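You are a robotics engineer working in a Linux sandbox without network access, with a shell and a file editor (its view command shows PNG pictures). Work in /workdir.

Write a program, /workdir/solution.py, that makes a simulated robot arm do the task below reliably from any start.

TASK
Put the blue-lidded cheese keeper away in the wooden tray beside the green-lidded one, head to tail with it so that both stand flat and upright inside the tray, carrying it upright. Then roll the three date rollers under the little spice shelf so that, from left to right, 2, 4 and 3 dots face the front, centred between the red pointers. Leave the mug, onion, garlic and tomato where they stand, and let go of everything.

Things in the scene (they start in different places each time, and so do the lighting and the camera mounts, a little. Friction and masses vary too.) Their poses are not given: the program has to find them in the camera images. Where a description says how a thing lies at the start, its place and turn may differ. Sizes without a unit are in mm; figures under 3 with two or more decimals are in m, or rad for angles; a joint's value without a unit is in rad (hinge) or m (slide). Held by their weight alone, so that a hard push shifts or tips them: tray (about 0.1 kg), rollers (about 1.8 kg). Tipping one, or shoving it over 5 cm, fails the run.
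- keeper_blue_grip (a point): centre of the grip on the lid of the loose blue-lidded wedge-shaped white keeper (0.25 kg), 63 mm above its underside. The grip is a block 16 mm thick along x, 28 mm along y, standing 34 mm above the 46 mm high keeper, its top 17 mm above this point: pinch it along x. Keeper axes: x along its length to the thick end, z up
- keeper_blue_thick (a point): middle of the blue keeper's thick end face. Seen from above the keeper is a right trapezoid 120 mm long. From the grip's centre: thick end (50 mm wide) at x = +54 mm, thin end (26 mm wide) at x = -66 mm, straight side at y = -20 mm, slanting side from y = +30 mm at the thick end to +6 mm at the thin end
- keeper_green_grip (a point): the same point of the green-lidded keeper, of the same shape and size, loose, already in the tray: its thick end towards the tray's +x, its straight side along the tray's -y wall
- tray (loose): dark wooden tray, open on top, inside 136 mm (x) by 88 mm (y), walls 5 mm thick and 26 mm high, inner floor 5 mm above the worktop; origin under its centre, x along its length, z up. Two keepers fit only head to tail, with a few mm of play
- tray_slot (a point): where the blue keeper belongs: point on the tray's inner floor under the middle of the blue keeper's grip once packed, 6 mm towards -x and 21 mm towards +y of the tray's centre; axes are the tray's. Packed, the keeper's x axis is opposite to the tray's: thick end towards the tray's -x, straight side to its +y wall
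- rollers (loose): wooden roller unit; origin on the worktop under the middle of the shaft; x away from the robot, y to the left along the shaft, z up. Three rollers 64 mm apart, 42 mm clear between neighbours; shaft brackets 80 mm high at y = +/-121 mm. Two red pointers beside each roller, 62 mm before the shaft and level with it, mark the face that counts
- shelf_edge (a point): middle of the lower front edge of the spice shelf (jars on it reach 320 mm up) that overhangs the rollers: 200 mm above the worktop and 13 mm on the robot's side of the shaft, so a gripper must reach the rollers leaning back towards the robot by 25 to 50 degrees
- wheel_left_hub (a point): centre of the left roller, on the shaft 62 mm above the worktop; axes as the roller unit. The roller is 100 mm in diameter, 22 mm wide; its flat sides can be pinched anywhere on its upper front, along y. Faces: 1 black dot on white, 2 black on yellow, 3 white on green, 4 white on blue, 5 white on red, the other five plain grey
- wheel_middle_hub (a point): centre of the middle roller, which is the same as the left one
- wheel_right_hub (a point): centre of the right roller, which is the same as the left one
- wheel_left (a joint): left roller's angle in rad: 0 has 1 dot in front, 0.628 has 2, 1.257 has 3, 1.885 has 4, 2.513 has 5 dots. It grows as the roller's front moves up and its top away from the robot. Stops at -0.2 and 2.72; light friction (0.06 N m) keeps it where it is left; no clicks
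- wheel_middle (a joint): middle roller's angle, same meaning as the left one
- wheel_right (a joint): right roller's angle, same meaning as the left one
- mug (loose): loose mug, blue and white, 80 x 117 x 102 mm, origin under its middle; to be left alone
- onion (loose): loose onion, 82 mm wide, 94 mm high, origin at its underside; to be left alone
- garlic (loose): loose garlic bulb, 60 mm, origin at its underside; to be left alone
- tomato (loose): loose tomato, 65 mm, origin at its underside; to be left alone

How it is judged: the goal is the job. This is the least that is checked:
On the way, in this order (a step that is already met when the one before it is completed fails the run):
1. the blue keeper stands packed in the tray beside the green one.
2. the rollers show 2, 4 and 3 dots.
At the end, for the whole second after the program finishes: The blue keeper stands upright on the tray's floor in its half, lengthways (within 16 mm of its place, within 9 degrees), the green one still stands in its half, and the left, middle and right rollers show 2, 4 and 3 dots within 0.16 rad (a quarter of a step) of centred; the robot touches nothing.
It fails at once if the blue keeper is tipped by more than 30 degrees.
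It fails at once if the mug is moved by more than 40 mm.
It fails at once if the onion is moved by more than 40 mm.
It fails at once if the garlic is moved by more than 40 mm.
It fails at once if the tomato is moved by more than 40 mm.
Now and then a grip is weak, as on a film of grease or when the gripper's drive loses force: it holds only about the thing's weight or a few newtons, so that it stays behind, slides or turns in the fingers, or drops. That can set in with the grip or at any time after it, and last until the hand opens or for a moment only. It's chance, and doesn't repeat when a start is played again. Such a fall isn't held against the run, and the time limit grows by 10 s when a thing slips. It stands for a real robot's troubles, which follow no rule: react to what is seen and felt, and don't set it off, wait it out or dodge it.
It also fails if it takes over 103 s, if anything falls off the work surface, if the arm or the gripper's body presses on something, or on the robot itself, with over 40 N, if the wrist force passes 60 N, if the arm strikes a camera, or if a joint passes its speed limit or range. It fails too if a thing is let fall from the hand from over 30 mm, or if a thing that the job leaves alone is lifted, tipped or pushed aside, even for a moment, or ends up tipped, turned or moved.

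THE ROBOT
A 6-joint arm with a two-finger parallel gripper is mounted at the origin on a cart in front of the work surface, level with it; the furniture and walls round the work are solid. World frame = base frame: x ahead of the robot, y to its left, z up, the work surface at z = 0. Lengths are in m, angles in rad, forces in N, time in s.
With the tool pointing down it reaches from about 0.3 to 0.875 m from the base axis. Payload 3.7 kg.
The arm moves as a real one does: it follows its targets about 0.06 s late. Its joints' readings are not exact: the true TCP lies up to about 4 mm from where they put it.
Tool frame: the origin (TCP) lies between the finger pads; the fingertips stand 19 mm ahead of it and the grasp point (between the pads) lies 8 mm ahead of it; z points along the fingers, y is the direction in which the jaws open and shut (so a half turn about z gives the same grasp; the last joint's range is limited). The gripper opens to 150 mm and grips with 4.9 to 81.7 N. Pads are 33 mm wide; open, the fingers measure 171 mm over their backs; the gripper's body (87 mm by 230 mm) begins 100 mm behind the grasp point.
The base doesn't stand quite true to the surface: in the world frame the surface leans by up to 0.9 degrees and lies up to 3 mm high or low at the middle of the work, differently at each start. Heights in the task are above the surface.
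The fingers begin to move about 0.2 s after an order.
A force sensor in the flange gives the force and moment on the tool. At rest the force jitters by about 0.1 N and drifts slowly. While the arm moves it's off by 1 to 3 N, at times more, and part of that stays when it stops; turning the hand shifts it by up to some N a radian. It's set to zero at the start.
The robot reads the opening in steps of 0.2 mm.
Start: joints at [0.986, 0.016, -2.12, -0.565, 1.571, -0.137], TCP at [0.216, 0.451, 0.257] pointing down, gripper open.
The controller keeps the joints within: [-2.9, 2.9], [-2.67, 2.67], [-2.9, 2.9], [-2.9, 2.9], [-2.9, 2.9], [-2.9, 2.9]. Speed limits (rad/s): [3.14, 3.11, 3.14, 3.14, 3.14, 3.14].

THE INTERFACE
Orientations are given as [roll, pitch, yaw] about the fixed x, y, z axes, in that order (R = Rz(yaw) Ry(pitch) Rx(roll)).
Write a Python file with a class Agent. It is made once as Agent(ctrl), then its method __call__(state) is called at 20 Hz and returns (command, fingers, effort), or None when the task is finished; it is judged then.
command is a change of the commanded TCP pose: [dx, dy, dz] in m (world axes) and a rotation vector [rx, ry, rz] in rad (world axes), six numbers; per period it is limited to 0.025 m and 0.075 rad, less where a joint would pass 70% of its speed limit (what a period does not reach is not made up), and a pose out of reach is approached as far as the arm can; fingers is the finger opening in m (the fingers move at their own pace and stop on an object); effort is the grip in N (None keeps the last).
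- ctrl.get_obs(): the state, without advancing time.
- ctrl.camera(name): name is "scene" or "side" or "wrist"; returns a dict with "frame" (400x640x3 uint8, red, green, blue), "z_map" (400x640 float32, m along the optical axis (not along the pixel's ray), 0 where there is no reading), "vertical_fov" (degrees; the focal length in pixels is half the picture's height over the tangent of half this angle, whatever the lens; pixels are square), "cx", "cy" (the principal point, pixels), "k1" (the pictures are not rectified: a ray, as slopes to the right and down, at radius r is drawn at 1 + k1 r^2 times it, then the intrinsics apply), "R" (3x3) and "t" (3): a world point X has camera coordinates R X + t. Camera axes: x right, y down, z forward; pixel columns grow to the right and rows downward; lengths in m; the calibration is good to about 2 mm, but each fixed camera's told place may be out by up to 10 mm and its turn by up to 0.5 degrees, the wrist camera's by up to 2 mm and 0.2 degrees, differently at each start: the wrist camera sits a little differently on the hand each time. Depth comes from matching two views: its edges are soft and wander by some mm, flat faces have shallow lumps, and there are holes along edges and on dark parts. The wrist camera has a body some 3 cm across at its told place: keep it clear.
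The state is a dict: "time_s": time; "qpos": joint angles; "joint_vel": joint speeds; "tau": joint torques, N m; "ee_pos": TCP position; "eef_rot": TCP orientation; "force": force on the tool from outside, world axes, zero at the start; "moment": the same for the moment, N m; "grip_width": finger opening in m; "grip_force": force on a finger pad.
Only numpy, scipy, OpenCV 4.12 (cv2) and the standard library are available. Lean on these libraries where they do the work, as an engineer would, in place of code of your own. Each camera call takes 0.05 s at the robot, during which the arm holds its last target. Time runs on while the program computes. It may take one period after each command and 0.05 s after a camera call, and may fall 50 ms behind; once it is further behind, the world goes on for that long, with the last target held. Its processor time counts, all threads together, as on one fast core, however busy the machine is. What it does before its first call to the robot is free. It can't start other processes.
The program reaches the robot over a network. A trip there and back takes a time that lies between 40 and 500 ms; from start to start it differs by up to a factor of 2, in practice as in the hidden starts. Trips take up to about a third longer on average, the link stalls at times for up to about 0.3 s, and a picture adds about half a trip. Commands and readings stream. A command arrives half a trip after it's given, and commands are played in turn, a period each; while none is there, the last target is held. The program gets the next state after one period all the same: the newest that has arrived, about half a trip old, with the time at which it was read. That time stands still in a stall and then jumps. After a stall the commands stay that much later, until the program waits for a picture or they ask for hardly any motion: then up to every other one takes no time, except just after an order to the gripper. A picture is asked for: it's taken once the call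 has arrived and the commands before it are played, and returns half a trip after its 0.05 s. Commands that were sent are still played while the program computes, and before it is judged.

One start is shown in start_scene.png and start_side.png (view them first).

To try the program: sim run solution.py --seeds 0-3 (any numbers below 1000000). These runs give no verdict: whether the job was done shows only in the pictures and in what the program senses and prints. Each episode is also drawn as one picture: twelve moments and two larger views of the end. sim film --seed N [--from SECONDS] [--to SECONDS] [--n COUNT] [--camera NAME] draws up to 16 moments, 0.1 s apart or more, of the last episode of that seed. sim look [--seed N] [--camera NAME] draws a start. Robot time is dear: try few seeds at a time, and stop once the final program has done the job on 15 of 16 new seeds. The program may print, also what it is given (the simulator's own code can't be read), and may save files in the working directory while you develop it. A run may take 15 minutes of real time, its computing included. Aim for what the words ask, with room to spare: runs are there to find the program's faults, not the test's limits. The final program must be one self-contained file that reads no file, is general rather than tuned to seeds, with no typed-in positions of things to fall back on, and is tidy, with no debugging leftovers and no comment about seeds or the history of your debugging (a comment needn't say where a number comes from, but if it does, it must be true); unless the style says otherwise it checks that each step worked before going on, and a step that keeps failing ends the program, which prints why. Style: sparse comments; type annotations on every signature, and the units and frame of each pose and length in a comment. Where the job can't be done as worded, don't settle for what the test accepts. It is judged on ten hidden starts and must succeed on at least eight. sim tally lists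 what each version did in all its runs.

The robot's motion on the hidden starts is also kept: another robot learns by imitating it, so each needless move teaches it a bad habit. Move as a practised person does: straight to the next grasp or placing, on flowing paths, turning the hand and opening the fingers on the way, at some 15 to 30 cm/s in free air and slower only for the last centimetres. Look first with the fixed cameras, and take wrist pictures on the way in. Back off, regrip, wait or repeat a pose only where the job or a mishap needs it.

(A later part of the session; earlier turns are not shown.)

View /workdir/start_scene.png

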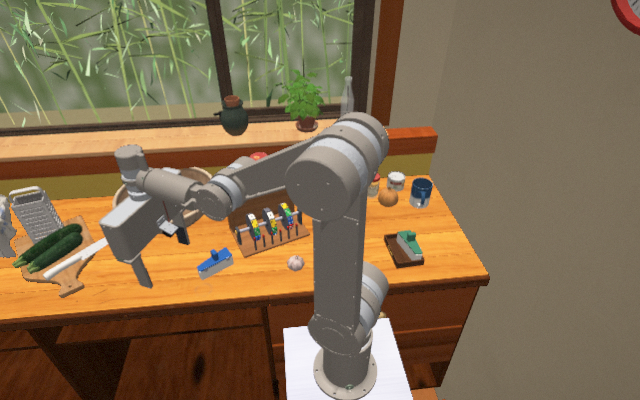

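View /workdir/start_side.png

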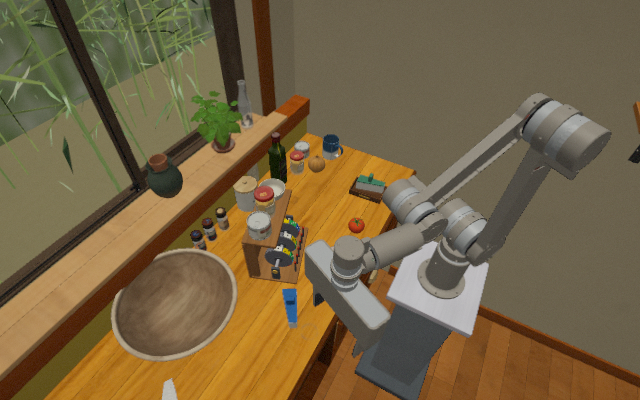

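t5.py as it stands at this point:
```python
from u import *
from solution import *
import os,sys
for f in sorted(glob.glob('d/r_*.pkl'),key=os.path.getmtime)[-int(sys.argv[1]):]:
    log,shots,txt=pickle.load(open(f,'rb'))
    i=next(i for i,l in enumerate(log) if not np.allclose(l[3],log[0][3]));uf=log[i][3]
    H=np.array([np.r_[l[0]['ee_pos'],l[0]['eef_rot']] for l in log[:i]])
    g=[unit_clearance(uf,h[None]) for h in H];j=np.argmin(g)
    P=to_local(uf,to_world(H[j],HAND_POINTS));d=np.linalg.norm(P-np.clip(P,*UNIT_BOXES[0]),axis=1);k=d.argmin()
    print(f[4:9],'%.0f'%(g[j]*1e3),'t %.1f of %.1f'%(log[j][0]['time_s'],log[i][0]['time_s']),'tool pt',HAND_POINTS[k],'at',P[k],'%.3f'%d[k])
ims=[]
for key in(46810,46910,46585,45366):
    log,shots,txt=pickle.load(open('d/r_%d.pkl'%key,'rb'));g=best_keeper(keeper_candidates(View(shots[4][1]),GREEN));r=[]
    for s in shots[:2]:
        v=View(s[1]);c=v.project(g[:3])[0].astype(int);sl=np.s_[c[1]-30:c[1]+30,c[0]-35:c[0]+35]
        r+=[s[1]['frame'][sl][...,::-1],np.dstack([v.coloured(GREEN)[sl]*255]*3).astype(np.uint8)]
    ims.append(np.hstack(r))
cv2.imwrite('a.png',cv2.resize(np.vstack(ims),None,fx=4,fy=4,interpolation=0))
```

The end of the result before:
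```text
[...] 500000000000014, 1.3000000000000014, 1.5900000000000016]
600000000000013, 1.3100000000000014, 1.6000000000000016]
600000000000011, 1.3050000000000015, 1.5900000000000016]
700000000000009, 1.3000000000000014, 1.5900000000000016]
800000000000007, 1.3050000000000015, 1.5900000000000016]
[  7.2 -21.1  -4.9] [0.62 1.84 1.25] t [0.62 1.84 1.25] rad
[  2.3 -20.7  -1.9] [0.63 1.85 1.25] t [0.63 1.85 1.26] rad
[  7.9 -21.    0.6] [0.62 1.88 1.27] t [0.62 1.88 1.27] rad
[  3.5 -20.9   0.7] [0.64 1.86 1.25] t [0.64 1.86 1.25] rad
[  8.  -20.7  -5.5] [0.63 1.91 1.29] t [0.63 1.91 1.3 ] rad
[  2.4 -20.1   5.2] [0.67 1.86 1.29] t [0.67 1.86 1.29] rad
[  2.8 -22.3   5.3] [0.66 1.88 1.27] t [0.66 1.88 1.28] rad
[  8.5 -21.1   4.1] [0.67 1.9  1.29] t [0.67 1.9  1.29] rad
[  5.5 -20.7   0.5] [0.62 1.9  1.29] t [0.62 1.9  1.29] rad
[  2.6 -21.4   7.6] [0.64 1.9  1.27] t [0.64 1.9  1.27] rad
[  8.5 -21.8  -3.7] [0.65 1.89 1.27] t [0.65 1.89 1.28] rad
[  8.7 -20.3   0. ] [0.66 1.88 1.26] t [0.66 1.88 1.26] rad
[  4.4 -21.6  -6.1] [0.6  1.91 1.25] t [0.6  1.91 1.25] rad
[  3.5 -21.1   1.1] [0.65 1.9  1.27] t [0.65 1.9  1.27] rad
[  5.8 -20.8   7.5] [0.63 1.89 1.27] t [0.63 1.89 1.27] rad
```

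```bash
cd /workdir; cat > inj.py <<'E'

_B=Agent
class Agent(_B):
    n=0;m=0;r=0
    def __call__(s,st):
        c=super().__call__(st)
        if c is None: return c
        d,op,ef=c;a=s.arm
        if op==0 and st['grip_force']>1 and s.n==0: s.n=1
        if 0<s.n<14: s.n+=1;op=.022
        if s.n==14 and s.m==0 and op==0 and a.pose[1]<0 and ef>5 and a.pose[2]<s.green[2]+.03: s.m=1
        if 0<s.m<40:
            s.m+=1;op=max(op,.019)
        if ef<5 and op==0 and st['grip_force']>1 and s.r==0: s.r=1
        if s.r>0 and s.r<1000:
            s.r+=1
            if op>0: s.r=1000
            elif s.r>8: op=.025
        return d,op,ef
E
cat solution.py wrap.py inj.py > dev_inj.py; sim run dev_inj.py --seeds 18,19; cat solution.py wrap.py > dev.py; sim run dev.py --seeds 15,17
```

```text
seed 18: ran (29.31 s, 0.1 s of it while the program computed)
  peaks (forces smoothed over 0.04 s; joint_speed as a share of its limit): {'wrist_N': 9.06, 'joint_speed': 0.46}
  printed:
      5.0 s: the keeper is neither in the hand nor packed: looking for it
     13.9 s: keeper off its slot by [-1.1  1.  -0.8] mm, [ 0.   0.  -0.3] degrees
     16.5 s: rollers, left to right, at [1.31 1.06 1.93] rad
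     18.9 s: right roller turned -0.38 rad, now off by +0.29
     20.8 s: right roller turned -0.28 rad, now off by +0.01
     23.8 s: middle roller turned +0.81 rad, now off by -0.02
     26.7 s: left roller turned -0.66 rad, now off by +0.02
     27.9 s: rollers, left to right, at [0.66 1.87 1.3 ] rad
     27.9 s: done
    key 46919 unit [ 0.543  0.048  0.066  0.     0.    -0.195] shift [-3.   0.8 -9.7] green [ 0.489 -0.31   0.072  0.     0.     0.093] lean 27.0 qmin [-0.65 -0.24 -2.79 -2.52  1.4  -0.14] pics 16
seed 19: ran (29.24 s, 0.17 s of it while the program computed)
  peaks (forces smoothed over 0.04 s; joint_speed as a share of its limit): {'wrist_N': 9.57, 'joint_speed': 0.31}
  printed:
      4.6 s: the keeper is neither in the hand nor packed: looking for it
     13.5 s: keeper off its slot by [ 0.9  3.3 -0.6] mm, [0.  0.  1.4] degrees
     16.4 s: rollers, left to right, at [1.46 1.11 1.97] rad
     18.8 s: right roller turned -0.39 rad, now off by +0.32
     20.7 s: right roller turned -0.30 rad, now off by +0.02
     23.6 s: middle roller turned +0.77 rad, now off by -0.01
     26.7 s: left roller turned -0.83 rad, now off by +0.00
     27.9 s: rollers, left to right, at [0.63 1.88 1.27] rad
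     27.9 s: done
    key 47034 unit [ 0.613  0.108  0.065  0.     0.    -0.274] shift [-2.4  1.8 -2.1] green [ 0.489 -0.378  0.067  0.     0.     0.007] lean 29.0 qmin [-0.74  0.01 -2.63 -2.24  1.3  -0.14] pics 16
seed 18 drawn, picture: /workdir/pics/film_40_18.png
seed 19 drawn, picture: /workdir/pics/film_40_19.png
2 run
seed 15: ran (21.77 s, 0.14 s of it while the program computed)
  peaks (forces smoothed over 0.04 s; joint_speed as a share of its limit): {'wrist_N': 8.18, 'joint_speed': 0.32}
  printed:
      8.3 s: keeper off its slot by [0.4 0.  0.6] mm, [ 0.   0.  -0.1] degrees
     11.1 s: rollers, left to right, at [1.61 1.11 1.89] rad
     13.3 s: right roller turned -0.59 rad, now off by +0.04
     16.2 s: middle roller turned +0.77 rad, now off by -0.01
     19.3 s: left roller turned -0.96 rad, now off by +0.02
     20.4 s: rollers, left to right, at [0.65 1.88 1.3 ] rad
     20.4 s: done
    key 47662 unit [ 0.627  0.057  0.063  0.     0.    -0.098] shift [-3.4  2.6 -3.4] green [ 0.406 -0.285  0.065  0.     0.    -0.086] lean 29.0 qmin [-0.7   0.02 -2.55 -2.23  1.44 -0.14] pics 11
seed 17: ran (23.42 s, 0.17 s of it while the program computed)
  peaks (forces smoothed over 0.04 s; joint_speed as a share of its limit): {'wrist_N': 8.7, 'joint_speed': 0.31}
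  printed:
      9.0 s: keeper off its slot by [-0.2  0.   0.9] mm, [ 0.   0.  -0.1] degrees
     11.8 s: rollers, left to right, at [1.58 1.07 2.03] rad
     14.4 s: right roller turned -0.77 rad, now off by +0.00
     17.6 s: middle roller turned +0.82 rad, now off by +0.00
     20.8 s: left roller turned -0.96 rad, now off by -0.01
     22.0 s: rollers, left to right, at [0.63 1.9  1.25] rad
     22.0 s: done
    key 44660 unit [ 0.607  0.093  0.067  0.     0.    -0.07 ] shift [-3.8  1.7 -4.7] green [ 0.447 -0.352  0.067  0.     0.    -0.249] lean 29.0 qmin [-0.74  0.01 -2.6  -2.28  1.43 -0.14] pics 11
seed 15 drawn, picture: /workdir/pics/film_42_15.png
seed 17 drawn, picture: /workdir/pics/film_42_17.png
2 run
```

View /workdir/pics/film_40_18.png

```bash
cd /workdir; python3 t5.py 4; sed -n '/^# -* the job/,$p' solution.py; sed -n 1,100p solution.py; awk 'length>104' solution.py
```

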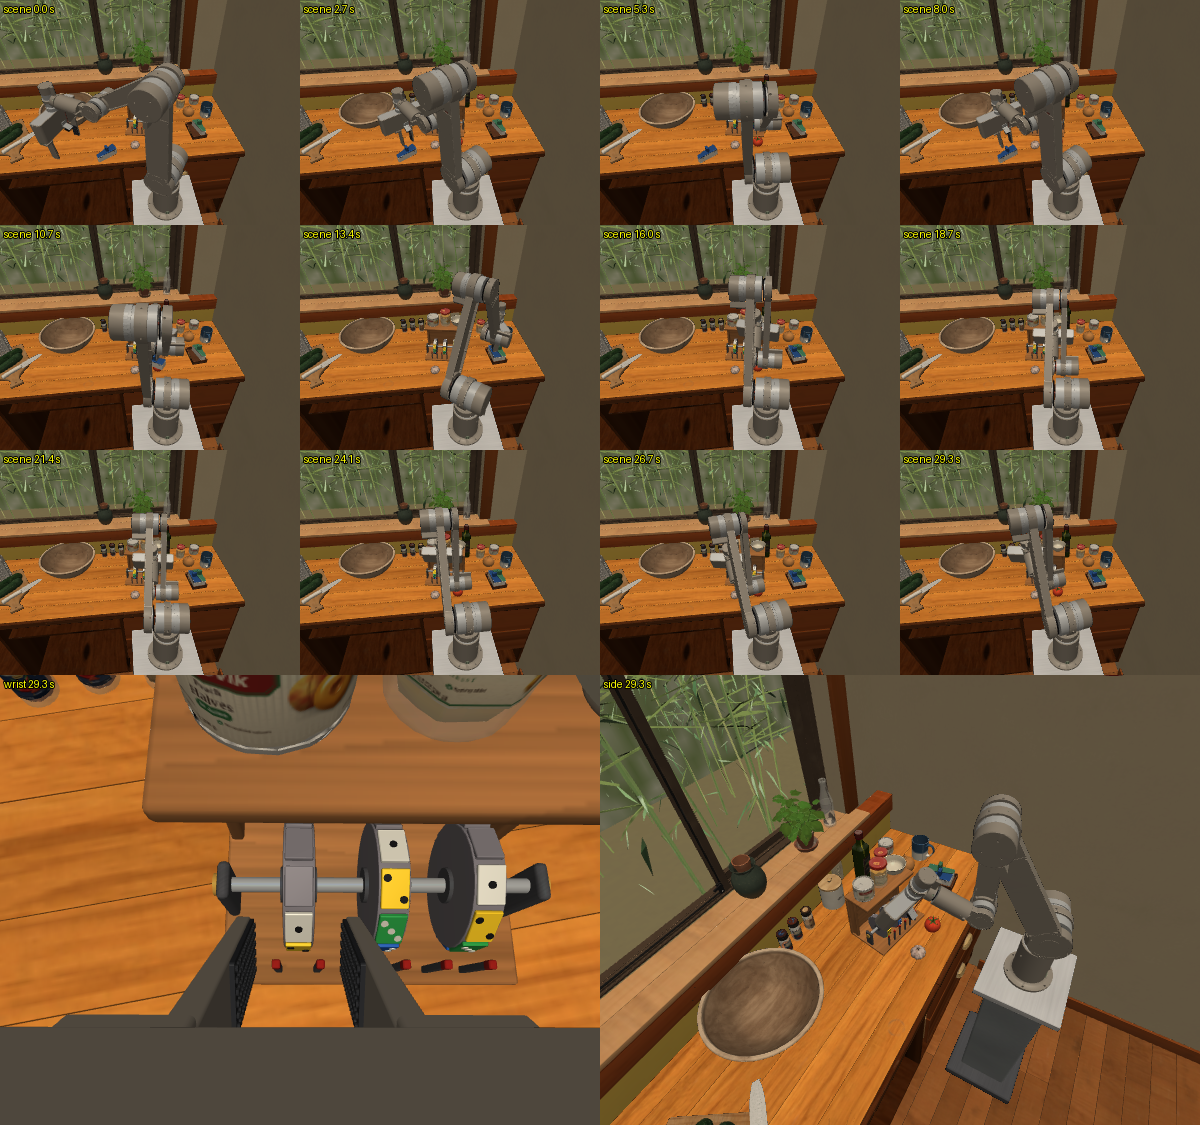

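```text
46919 19 t 15.6 of 16.1 tool pt [ 0.0435 -0.115  -0.092 ] at [-0.0168 -0.1227  0.1983] 0.024
47034 228 t 1.7 of 1.8 tool pt [ 0.0435  0.115  -0.092 ] at [-0.2374  0.161   0.2002] 0.228
47662 177 t 2.1 of 2.1 tool pt [ 0.0435  0.115  -0.092 ] at [-0.1969  0.1307  0.1875] 0.184
44660 177 t 2.2 of 2.3 tool pt [ 0.0435  0.115  -0.092 ] at [-0.1881  0.1273  0.2027] 0.177
# ---------------------------------------------------------------- the job

class Agent:
    def __init__(self, ctrl: Any) -> None:
        self.arm = Arm(ctrl)
        self.unit = np.zeros(6)  # pose of the roller frame
        self.green = np.zeros(6)  # pose of the green keeper
        self.landmark: Array | None = None  # pose of the blue keeper as the side camera saw it
        self.lean = 0.0  # of the hand at the rollers
        self.pinch_radius = PINCH_RADIUS  # m from the shaft
        self.jaw_offset = 0.0  # m along tool y, of the wrist camera against the fingers
        self.steps = self.run()

    def __call__(self, state: dict[str, Any]) -> Command | None:
        self.arm.state = state
        return next(self.steps, None)

    def say(self, text: str) -> None:
        print(f"{self.arm.state['time_s']:5.1f} s: {text}")

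    def run(self) -> Steps:
        try:
            keeper = self.survey()
            yield from self.pack_keeper(keeper)
            yield from self.set_rollers()
        except Failure as reason:
            self.say(f"giving up: {reason}")

    def survey(self) -> Array:
        """Finds the rollers and the green keeper; returns the blue keeper's rough pose."""
        for _ in range(TRIES):
            side, scene = self.arm.look("side"), self.arm.look("scene")
            unit, green = find_unit(side), find_green([side, scene])
            if unit is not None and green is not None:
                self.unit, self.green = unit, green
                fits = [keeper_candidates(view, BLUE) for view in (side, scene, self.arm.learn_mount())]
                self.landmark = best_keeper(fits[0], 0.003)
                keeper = best_keeper(sum(fits, []))
                if keeper is not None:
                    return keeper
        raise Failure("the cameras do not show the rollers and both keepers")

    def relocate_keeper(self) -> Array:
        """Rough pose of the blue keeper after a mishap."""
        for _ in range(2):
            views = [self.arm.look(camera) for camera in ("wrist", "side", "scene")]
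            keeper = best_keeper([fit for view in views for fit in keeper_candidates(view, BLUE)])
            if keeper is not None:
                return keeper
        raise Failure("no camera shows the blue keeper standing")

    def correct_unit(self, keeper: Array) -> None:
        """Takes the side camera's error, as seen at the keeper's true pose, out of the unit's."""
        if self.landmark is not None and np.linalg.norm(keeper[:3] - self.landmark[:3]) < 0.03:
            self.unit = shifted(self.unit, keeper[:3] - self.landmark[:3])
        self.landmark = None

    def short_of(self, hand: Array, distance: float, points: Array = HAND_POINTS) -> Array:
        """Hand pose drawn back by up to `distance` m, so that the camera sees past the fingers."""
        options = (slid(hand, x=-share * distance) for share in (1, 2 / 3, 1 / 3))
        return next((option for option in options
                     if unit_clearance(self.unit, option[None], points) > SHELF_GAP), hand)

    # The keeper

    def pack_keeper(self, keeper: Array) -> Steps:
        """Takes the blue keeper from its rough pose to the tray, starting over if it is lost."""
        arm = self.arm
        for _ in range(TRIES):
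            if (yield from self.pick(keeper)) and (yield from self.carry()) and (yield from self.place()):
                return
            self.say("the keeper is neither in the hand nor packed: looking for it")
            yield from arm.release()
            rise = self.green[2] + CARRY_HEIGHT - arm.pose[2]
            if rise > 0.02:
                yield from arm.move(shifted(arm.pose, UP * rise))
            keeper = self.relocate_keeper()
        raise Failure("the blue keeper could not be packed")

    def dropped(self) -> bool:
        return bool(self.arm.state["grip_width"] < GRIP_THICKNESS / 2)

    def pick(self, rough: Array) -> Steps:
        """Grips the keeper standing near a rough pose; returns whether it is held."""
        arm = self.arm
        arm.opening, arm.effort = OPENING, KEEPER_EFFORT
        lookout = self.short_of(slid(compose(rough, HAND_ON_KEEPER), z=-0.09), 0.035)
        yield from arm.move(*round_unit(self.unit, [arm.pose], lookout))
        view = arm.look("wrist")
        keeper = best_keeper(keeper_candidates(view, BLUE))
        if keeper is not None:
            keeper = measure_keeper(view, BLUE, keeper, arm.fingers_in(view))
        if keeper is None:
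            return False
        if np.cos(keeper[3]) * np.cos(keeper[4]) < np.cos(np.radians(35)):
            raise Failure("the blue keeper has fallen over")
        self.correct_unit(keeper)
        hand = compose(keeper, HAND_ON_KEEPER)
        if unit_clearance(self.unit, hand[None]) <= 0:
            raise Failure("the blue keeper stands too near the shelf to be gripped")
        if (yield from arm.move(slid(hand, z=-0.06), slid(hand, z=-0.025), hand,
                                slow=[(0.02, 0.09)], until=arm.bumped(15), then_shut=True)):
            return False
        return (yield from arm.await_grip(GRIP_THICKNESS))

    def tray_lookout(self) -> Array:
        """Hand pose just short of the slot, from which the tray shows beyond the held keeper."""
        slot = compose(compose(self.green, TRAY_FROM_GREEN), SLOT_IN_TRAY)
        above = slid(compose(slot, HAND_ON_KEEPER), z=TRAY_FLOOR - CARRY_HEIGHT)
        return self.short_of(above, 0.045, LOADED_POINTS)

    def carry(self) -> Steps:
        """Lifts the keeper and brings it to the tray; returns whether it is still held."""
        arm, goal = self.arm, self.tray_lookout()
        lifted = shifted(arm.pose, UP * max(0.03, goal[2] + 0.005 - arm.pose[2]))
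        route = round_unit(self.unit, [arm.pose, lifted], goal, LOADED_POINTS)
        return not (yield from arm.move(*route, until=self.dropped))

    def place(self) -> Steps:
        """Lowers the held keeper into its slot; returns whether it was let go there."""
        arm = self.arm
        for _ in range(TRIES):
            view = arm.look("wrist")
            hand, fingers = arm.hand_in(view), arm.fingers_in(view)
            if self.dropped():
                return False
            blue = measure_keeper(view, BLUE, compose(hand, relative(HAND_ON_KEEPER, np.zeros(6))), fingers)
            green = best_keeper(keeper_candidates(view, GREEN))
            if green is not None:
                green = measure_keeper(view, GREEN, green)
            if blue is None or green is None:
                continue
            self.green = green
            tray = measure_tray(view, green, view.covered_by(to_world(blue, KEEPER_BODY), 6))
            if tray is None:
                yield from arm.move(self.tray_lookout())
                continue
            slot = free_slot(tray, green)
            goal = shifted(compose(slot, relative(blue, hand)), -0.001 * UP)
            bumped = arm.bumped(7)
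            stopped = yield from arm.move(
                shifted(goal, 0.065 * UP), shifted(goal, 0.03 * UP), goal, speed=0.16,
                slow=[(0.045, 0.06), (0.01, 0.03)], until=lambda: bumped() or self.dropped())
            if stopped and not self.dropped():
                yield from arm.step(shifted(arm.pose, UP * (arm.state["ee_pos"][2] - arm.pose[2])))
            if self.packed(slot):
                yield from arm.release()
                return True
            self.say("the keeper is not down in its slot: lifting it again")
            lookout = self.tray_lookout()
            if self.dropped() or (yield from arm.move(
                    shifted(arm.pose, UP * (lookout[2] - arm.pose[2])), lookout, speed=0.16,
                    until=self.dropped)):
                return False
        raise Failure("the blue keeper could not be fitted into the tray")

    def packed(self, slot: Array) -> bool:
        """Whether the wrist camera shows the blue keeper standing at the slot's pose."""
        view = self.arm.look("wrist")
        blue = measure_keeper(view, BLUE, slot, self.arm.fingers_in(view))
        if blue is None:
            return False
        error = relative(slot, blue)
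        self.say(f"keeper off its slot by {np.round(error[:3] * 1000, 1)} mm, "
                 f"{np.round(np.degrees(error[3:]), 1)} degrees")
        return bool((np.abs(error) < [0.009, 0.007, 0.004, 0.07, 0.07, 0.1]).all())

    # The rollers

    def set_rollers(self) -> Steps:
        arm = self.arm
        self.lean = working_lean(self.unit)
        lead = [arm.pose, shifted(arm.pose, 0.085 * UP)]
        yield from arm.move(*round_unit(self.unit, lead, self.roller_lookout(0)))
        for _ in range(TRIES):
            angles = self.read_rollers(range(3))
            self.say(f"rollers, left to right, at {np.round(angles[::-1], 2)} rad")
            wrong = np.flatnonzero(np.abs(angles - TARGET_ANGLES) > FINAL_TOLERANCE)
            if not len(wrong):
                self.say("done")
                return
            for index in wrong:
                yield from self.set_roller(index, angles[index])
            yield from arm.move(backed_off(self.unit, arm.pose), self.roller_lookout(wrong[-1]))
        raise Failure("the rollers do not stay at their settings")

    def roller_lookout(self, index: int) -> Array:
        """Hand pose in front of a roller from which all three show under the shelf."""
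        return backed_off(self.unit, pinch_pose(self.unit, index, np.pi / 4, self.lean), 0.10)

    def read_rollers(self, indices: Sequence[int]) -> Array:
        """Joint angles of some rollers from a wrist picture, which also updates their frame."""
        arm = self.arm
        for _ in range(TRIES):
            view = arm.look("wrist")
            unit = measure_unit(view, self.unit, arm.fingers_in(view))
            if unit is None:
                continue
            angles = [read_roller(view, unit, index) for index in indices]
            if None not in angles:
                if arm.opening > 0:
                    self.jaw_offset = finger_offset(view, arm.hand_in(view))
                self.unit = slid(unit, y=self.jaw_offset)  # tool y points along the shaft's -y
                return np.array(angles)
        raise Failure("the wrist camera cannot read the rollers")

    def set_roller(self, index: int, angle: float) -> Steps:
        """Turns a roller from a joint angle to its target and lets go.

        Strokes are kept low on the rim, where they push the unit sideways least.
        """
        arm, target = self.arm, TARGET_ANGLES[index]
        for _ in range(TRIES + 2):
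            start = np.clip(LOWEST_PINCH + 0.12 - sweep_for(target - angle), LOWEST_PINCH + 0.04,
                            HIGHEST_PINCH)
            # High on the rim a corner of the pad reaches in further than its middle.
            radius = self.pinch_radius + 0.01 * max(0.0, start + self.lean - np.pi / 2 - 0.2)
            held = yield from self.pinch(index, pinch_pose(self.unit, index, start, self.lean, radius))
            while held and abs(target - angle) > TURN_TOLERANCE:
                elevation = tips_about_shaft(self.unit, arm.pose)[1]
                sweep = np.clip(sweep_for(target - angle), LOWEST_PINCH - elevation,
                                HIGHEST_PINCH - elevation)
                if sweep / sweep_for(target - angle) < 0.6 and abs(sweep) < 0.3:
                    break
                bumped = arm.bumped(20)
                stopped = yield from arm.move(*stroke(self.unit, arm.pose, sweep), speed=0.05,
                                              until=lambda: bumped() or self.off_rim())
                yield from arm.hold(0.2)
                before, (angle,) = angle, self.read_rollers([index])
                self.say(f"{ROLLER_NAMES[index]} roller turned {angle - before:+.2f} rad, "
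                         f"now off by {angle - target:+.2f}")
                held = not stopped and (angle - before) / sweep > 0.4
            if self.off_rim():
                self.say("the pinch was too shallow: reaching further in")
                self.pinch_radius = max(self.pinch_radius - 0.002, PINCH_RADIUS - 0.006)
            yield from arm.release()
            if abs(target - angle) <= TURN_TOLERANCE:
                return
        raise Failure(f"the {ROLLER_NAMES[index]} roller does not follow the fingers")

    def pinch(self, index: int, hand: Array) -> Steps:
        """Brings the open fingers to a hand pose at a roller; returns whether they hold it."""
        arm = self.arm
        arm.effort = ROLLER_EFFORT
        radius, _, y = tips_about_shaft(self.unit, arm.pose)
        if radius > ROLLER_RADIUS + 0.015:
            route = [backed_off(self.unit, hand), hand]
        elif abs(y - ROLLER_Y[index]) > 0.008:
            route = [backed_off(self.unit, arm.pose), backed_off(self.unit, hand), hand]
        else:
            route = [hand]
        if (yield from arm.move(*route, speed=0.18, slow=[(0.015, 0.09)], until=arm.bumped(15),
                                then_shut=True)):
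            self.say("the fingers met something on the way to the roller: looking again")
            arm.opening = OPENING
            yield from arm.move(backed_off(self.unit, arm.pose), self.roller_lookout(index), speed=0.15)
            self.read_rollers([index])
            return False
        return (yield from arm.await_grip(ROLLER_WIDTH)) and not self.off_rim()

    def off_rim(self) -> bool:
        """Whether the fingers are shut further than a roller's flat sides allow."""
        return bool(self.arm.state["grip_width"] < ROLLER_WIDTH - 0.0012)
"""Pack the blue cheese keeper into the tray, then set the date rollers to 2, 4 and 3 dots.

Lengths are in m and angles in rad. A pose is [x, y, z, roll, pitch, yaw] in the world
frame unless its comment says otherwise; a hand pose is the pose of the TCP.
"""
from collections.abc import Callable, Generator, Sequence
from functools import lru_cache
from itertools import product
from typing import Any

import cv2
import numpy as np
from scipy.interpolate import BSpline
from scipy.ndimage import gaussian_filter1d, minimum_filter1d
from scipy.optimize import least_squares
from scipy.spatial.transform import Rotation

cv2.setNumThreads(1)

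Array = np.ndarray
Command = tuple[Array, float, float]
Steps = Generator[Command, None, Any]
Condition = Callable[[], bool]
Colour = tuple[int, int, int]  # lowest and highest OpenCV hue, least saturation

PERIOD = 0.05  # s
UP = np.array([0.0, 0.0, 1.0])
TRIES = 4

# Arm dimensions, m.
SHOULDER_HEIGHT, SIDE_OFFSET = 0.2746, 0.0682
UPPER_ARM, FOREARM, WRIST_LINK, TOOL_LENGTH = 0.4156, 0.3268, 0.2126, 0.2578
MAX_ELBOW_FOLD = 2.83  # rad at joint 3
MAX_WRIST_FOLD = 2.56  # rad at joint 4; much further and the wrist meets the forearm

# Tool frame, m.
GRASP_AHEAD, TIP_AHEAD = 0.008, 0.019
PAD_HALF_WIDTH, FINGER_THICKNESS = 0.0165, 0.0105
BODY_HALF_WIDTH, BODY_HALF_LENGTH, BODY_START = 0.0435, 0.115, -0.092
HAND_POINTS = np.array([
    *product((-BODY_HALF_WIDTH, 0, BODY_HALF_WIDTH), np.linspace(-1, 1, 11) * BODY_HALF_LENGTH,
             (BODY_START, -0.13, -0.17)),
    *product((0.085,), (-0.015, 0.015), (-0.175, -0.2)),  # wrist camera
    *product((-PAD_HALF_WIDTH, PAD_HALF_WIDTH), (-0.035, 0.035), (TIP_AHEAD,))])
OPENING = 0.046
SHELF_GAP = 0.025  # kept to the shelf in passing

# Keeper frame: origin at the centre of the grip, x to the thick end, z up; m.
GRIP_HEIGHT, GRIP_THICKNESS = 0.063, 0.016
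LID_Z, LID_THICKNESS = -0.017, 0.004
LID_OUTLINE = np.array([[0.054, -0.020], [0.054, 0.030], [-0.066, 0.006], [-0.066, -0.020]])
GRIP_OUTLINE = np.array([[0.008, -0.014], [0.008, 0.014], [-0.008, 0.014], [-0.008, -0.014]])
HAND_ON_KEEPER = np.array([0, 0, GRASP_AHEAD + 0.001, np.pi, 0, np.pi / 2])
CARRY_HEIGHT = 0.10  # underside above the worktop
KEEPER_EFFORT = 12.0  # N; light enough to give way if the keeper lands early
BLUE, GREEN = (98, 125, 65), (38, 92, 40)

# Tray frame: origin on the worktop under its centre; m.
TRAY_FLOOR, TRAY_RIM, TRAY_WALL = 0.005, 0.026, 0.005
TRAY_INSIDE = np.array([0.068, 0.044])  # half sizes
SLOT_IN_TRAY = np.array([-0.006, 0.021, TRAY_FLOOR + GRIP_HEIGHT, 0, 0, np.pi])
TRAY_FROM_GREEN = np.array([-0.006, 0.021, -TRAY_FLOOR - GRIP_HEIGHT, 0, 0, 0])  # keeper frame

# Roller frame: origin at the middle hub, x away from the robot, y along the shaft; m.
# An elevation is an angle about the shaft, from the roller's front upwards.
HUB_HEIGHT = 0.062
ROLLER_NAMES = ("right", "middle", "left")
ROLLER_Y = np.array([-0.064, 0.0, 0.064])
ROLLER_RADIUS, ROLLER_WIDTH = 0.051, 0.022
FACE_STEP, FACE_HALF_ANGLE = np.pi / 5, 0.27
FACE_COLOURS = ((21, 35, 150), (45, 90, 90), (98, 125, 90), (170, 180, 100))  # 2 to 5 dots
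WORKTOP, SHELF_WOOD, ANY_WOOD = (9, 28, 150), (5, 22, 90), (0, 20, 80)
TARGET_ANGLES = (np.array([3, 4, 2]) - 1) * FACE_STEP
SHELF_FRONT, SHELF_UNDERSIDE, SHELF_TOP, SHELF_HALF_LENGTH = -0.013, 0.138, 0.151, 0.130
UNIT_BOXES = np.array([  # opposite corners
    [[SHELF_FRONT, -0.131, SHELF_UNDERSIDE], [0.11, 0.131, 0.175]],  # shelf board
    [[0.002, -0.123, SHELF_TOP], [0.11, 0.123, 0.258]],  # jars
    [[0.055, -0.131, -HUB_HEIGHT], [0.11, 0.131, SHELF_UNDERSIDE]],  # back and posts
    [[-0.066, -0.131, -HUB_HEIGHT], [0.055, 0.131, 0.052]]])  # rollers and pointers
# The hand cannot turn with a roller, so the pads twist on it. A shallow, light pinch lets
# them do so without dragging the unit along.
PINCH_RADIUS = 0.044
ROLLER_EFFORT = 4.9  # N
FOLLOW_UP, FOLLOW_DOWN = 0.89, 0.78  # roller's turn per turn of the fingertips about the shaft
PRESS_IN, SPIRAL = 0.0025, 0.006  # m and m/rad inwards on the way down, to hold the unit down
LOWEST_PINCH, HIGHEST_PINCH = np.radians([23, 92])  # clear of the pointers and of the shelf
LEANS = np.radians([29, 28, 27, 26])
TURN_TOLERANCE, FINAL_TOLERANCE = 0.05, 0.08  # rad


class Failure(Exception):
    """A step that cannot be completed."""


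# ---------------------------------------------------------------- geometry

def wrap(angle: Any) -> Any:
    return (angle + np.pi) % (2 * np.pi) - np.pi


            if (yield from self.pick(keeper)) and (yield from self.carry()) and (yield from self.place()):
            blue = measure_keeper(view, BLUE, compose(hand, relative(HAND_ON_KEEPER, np.zeros(6))), fingers)
```

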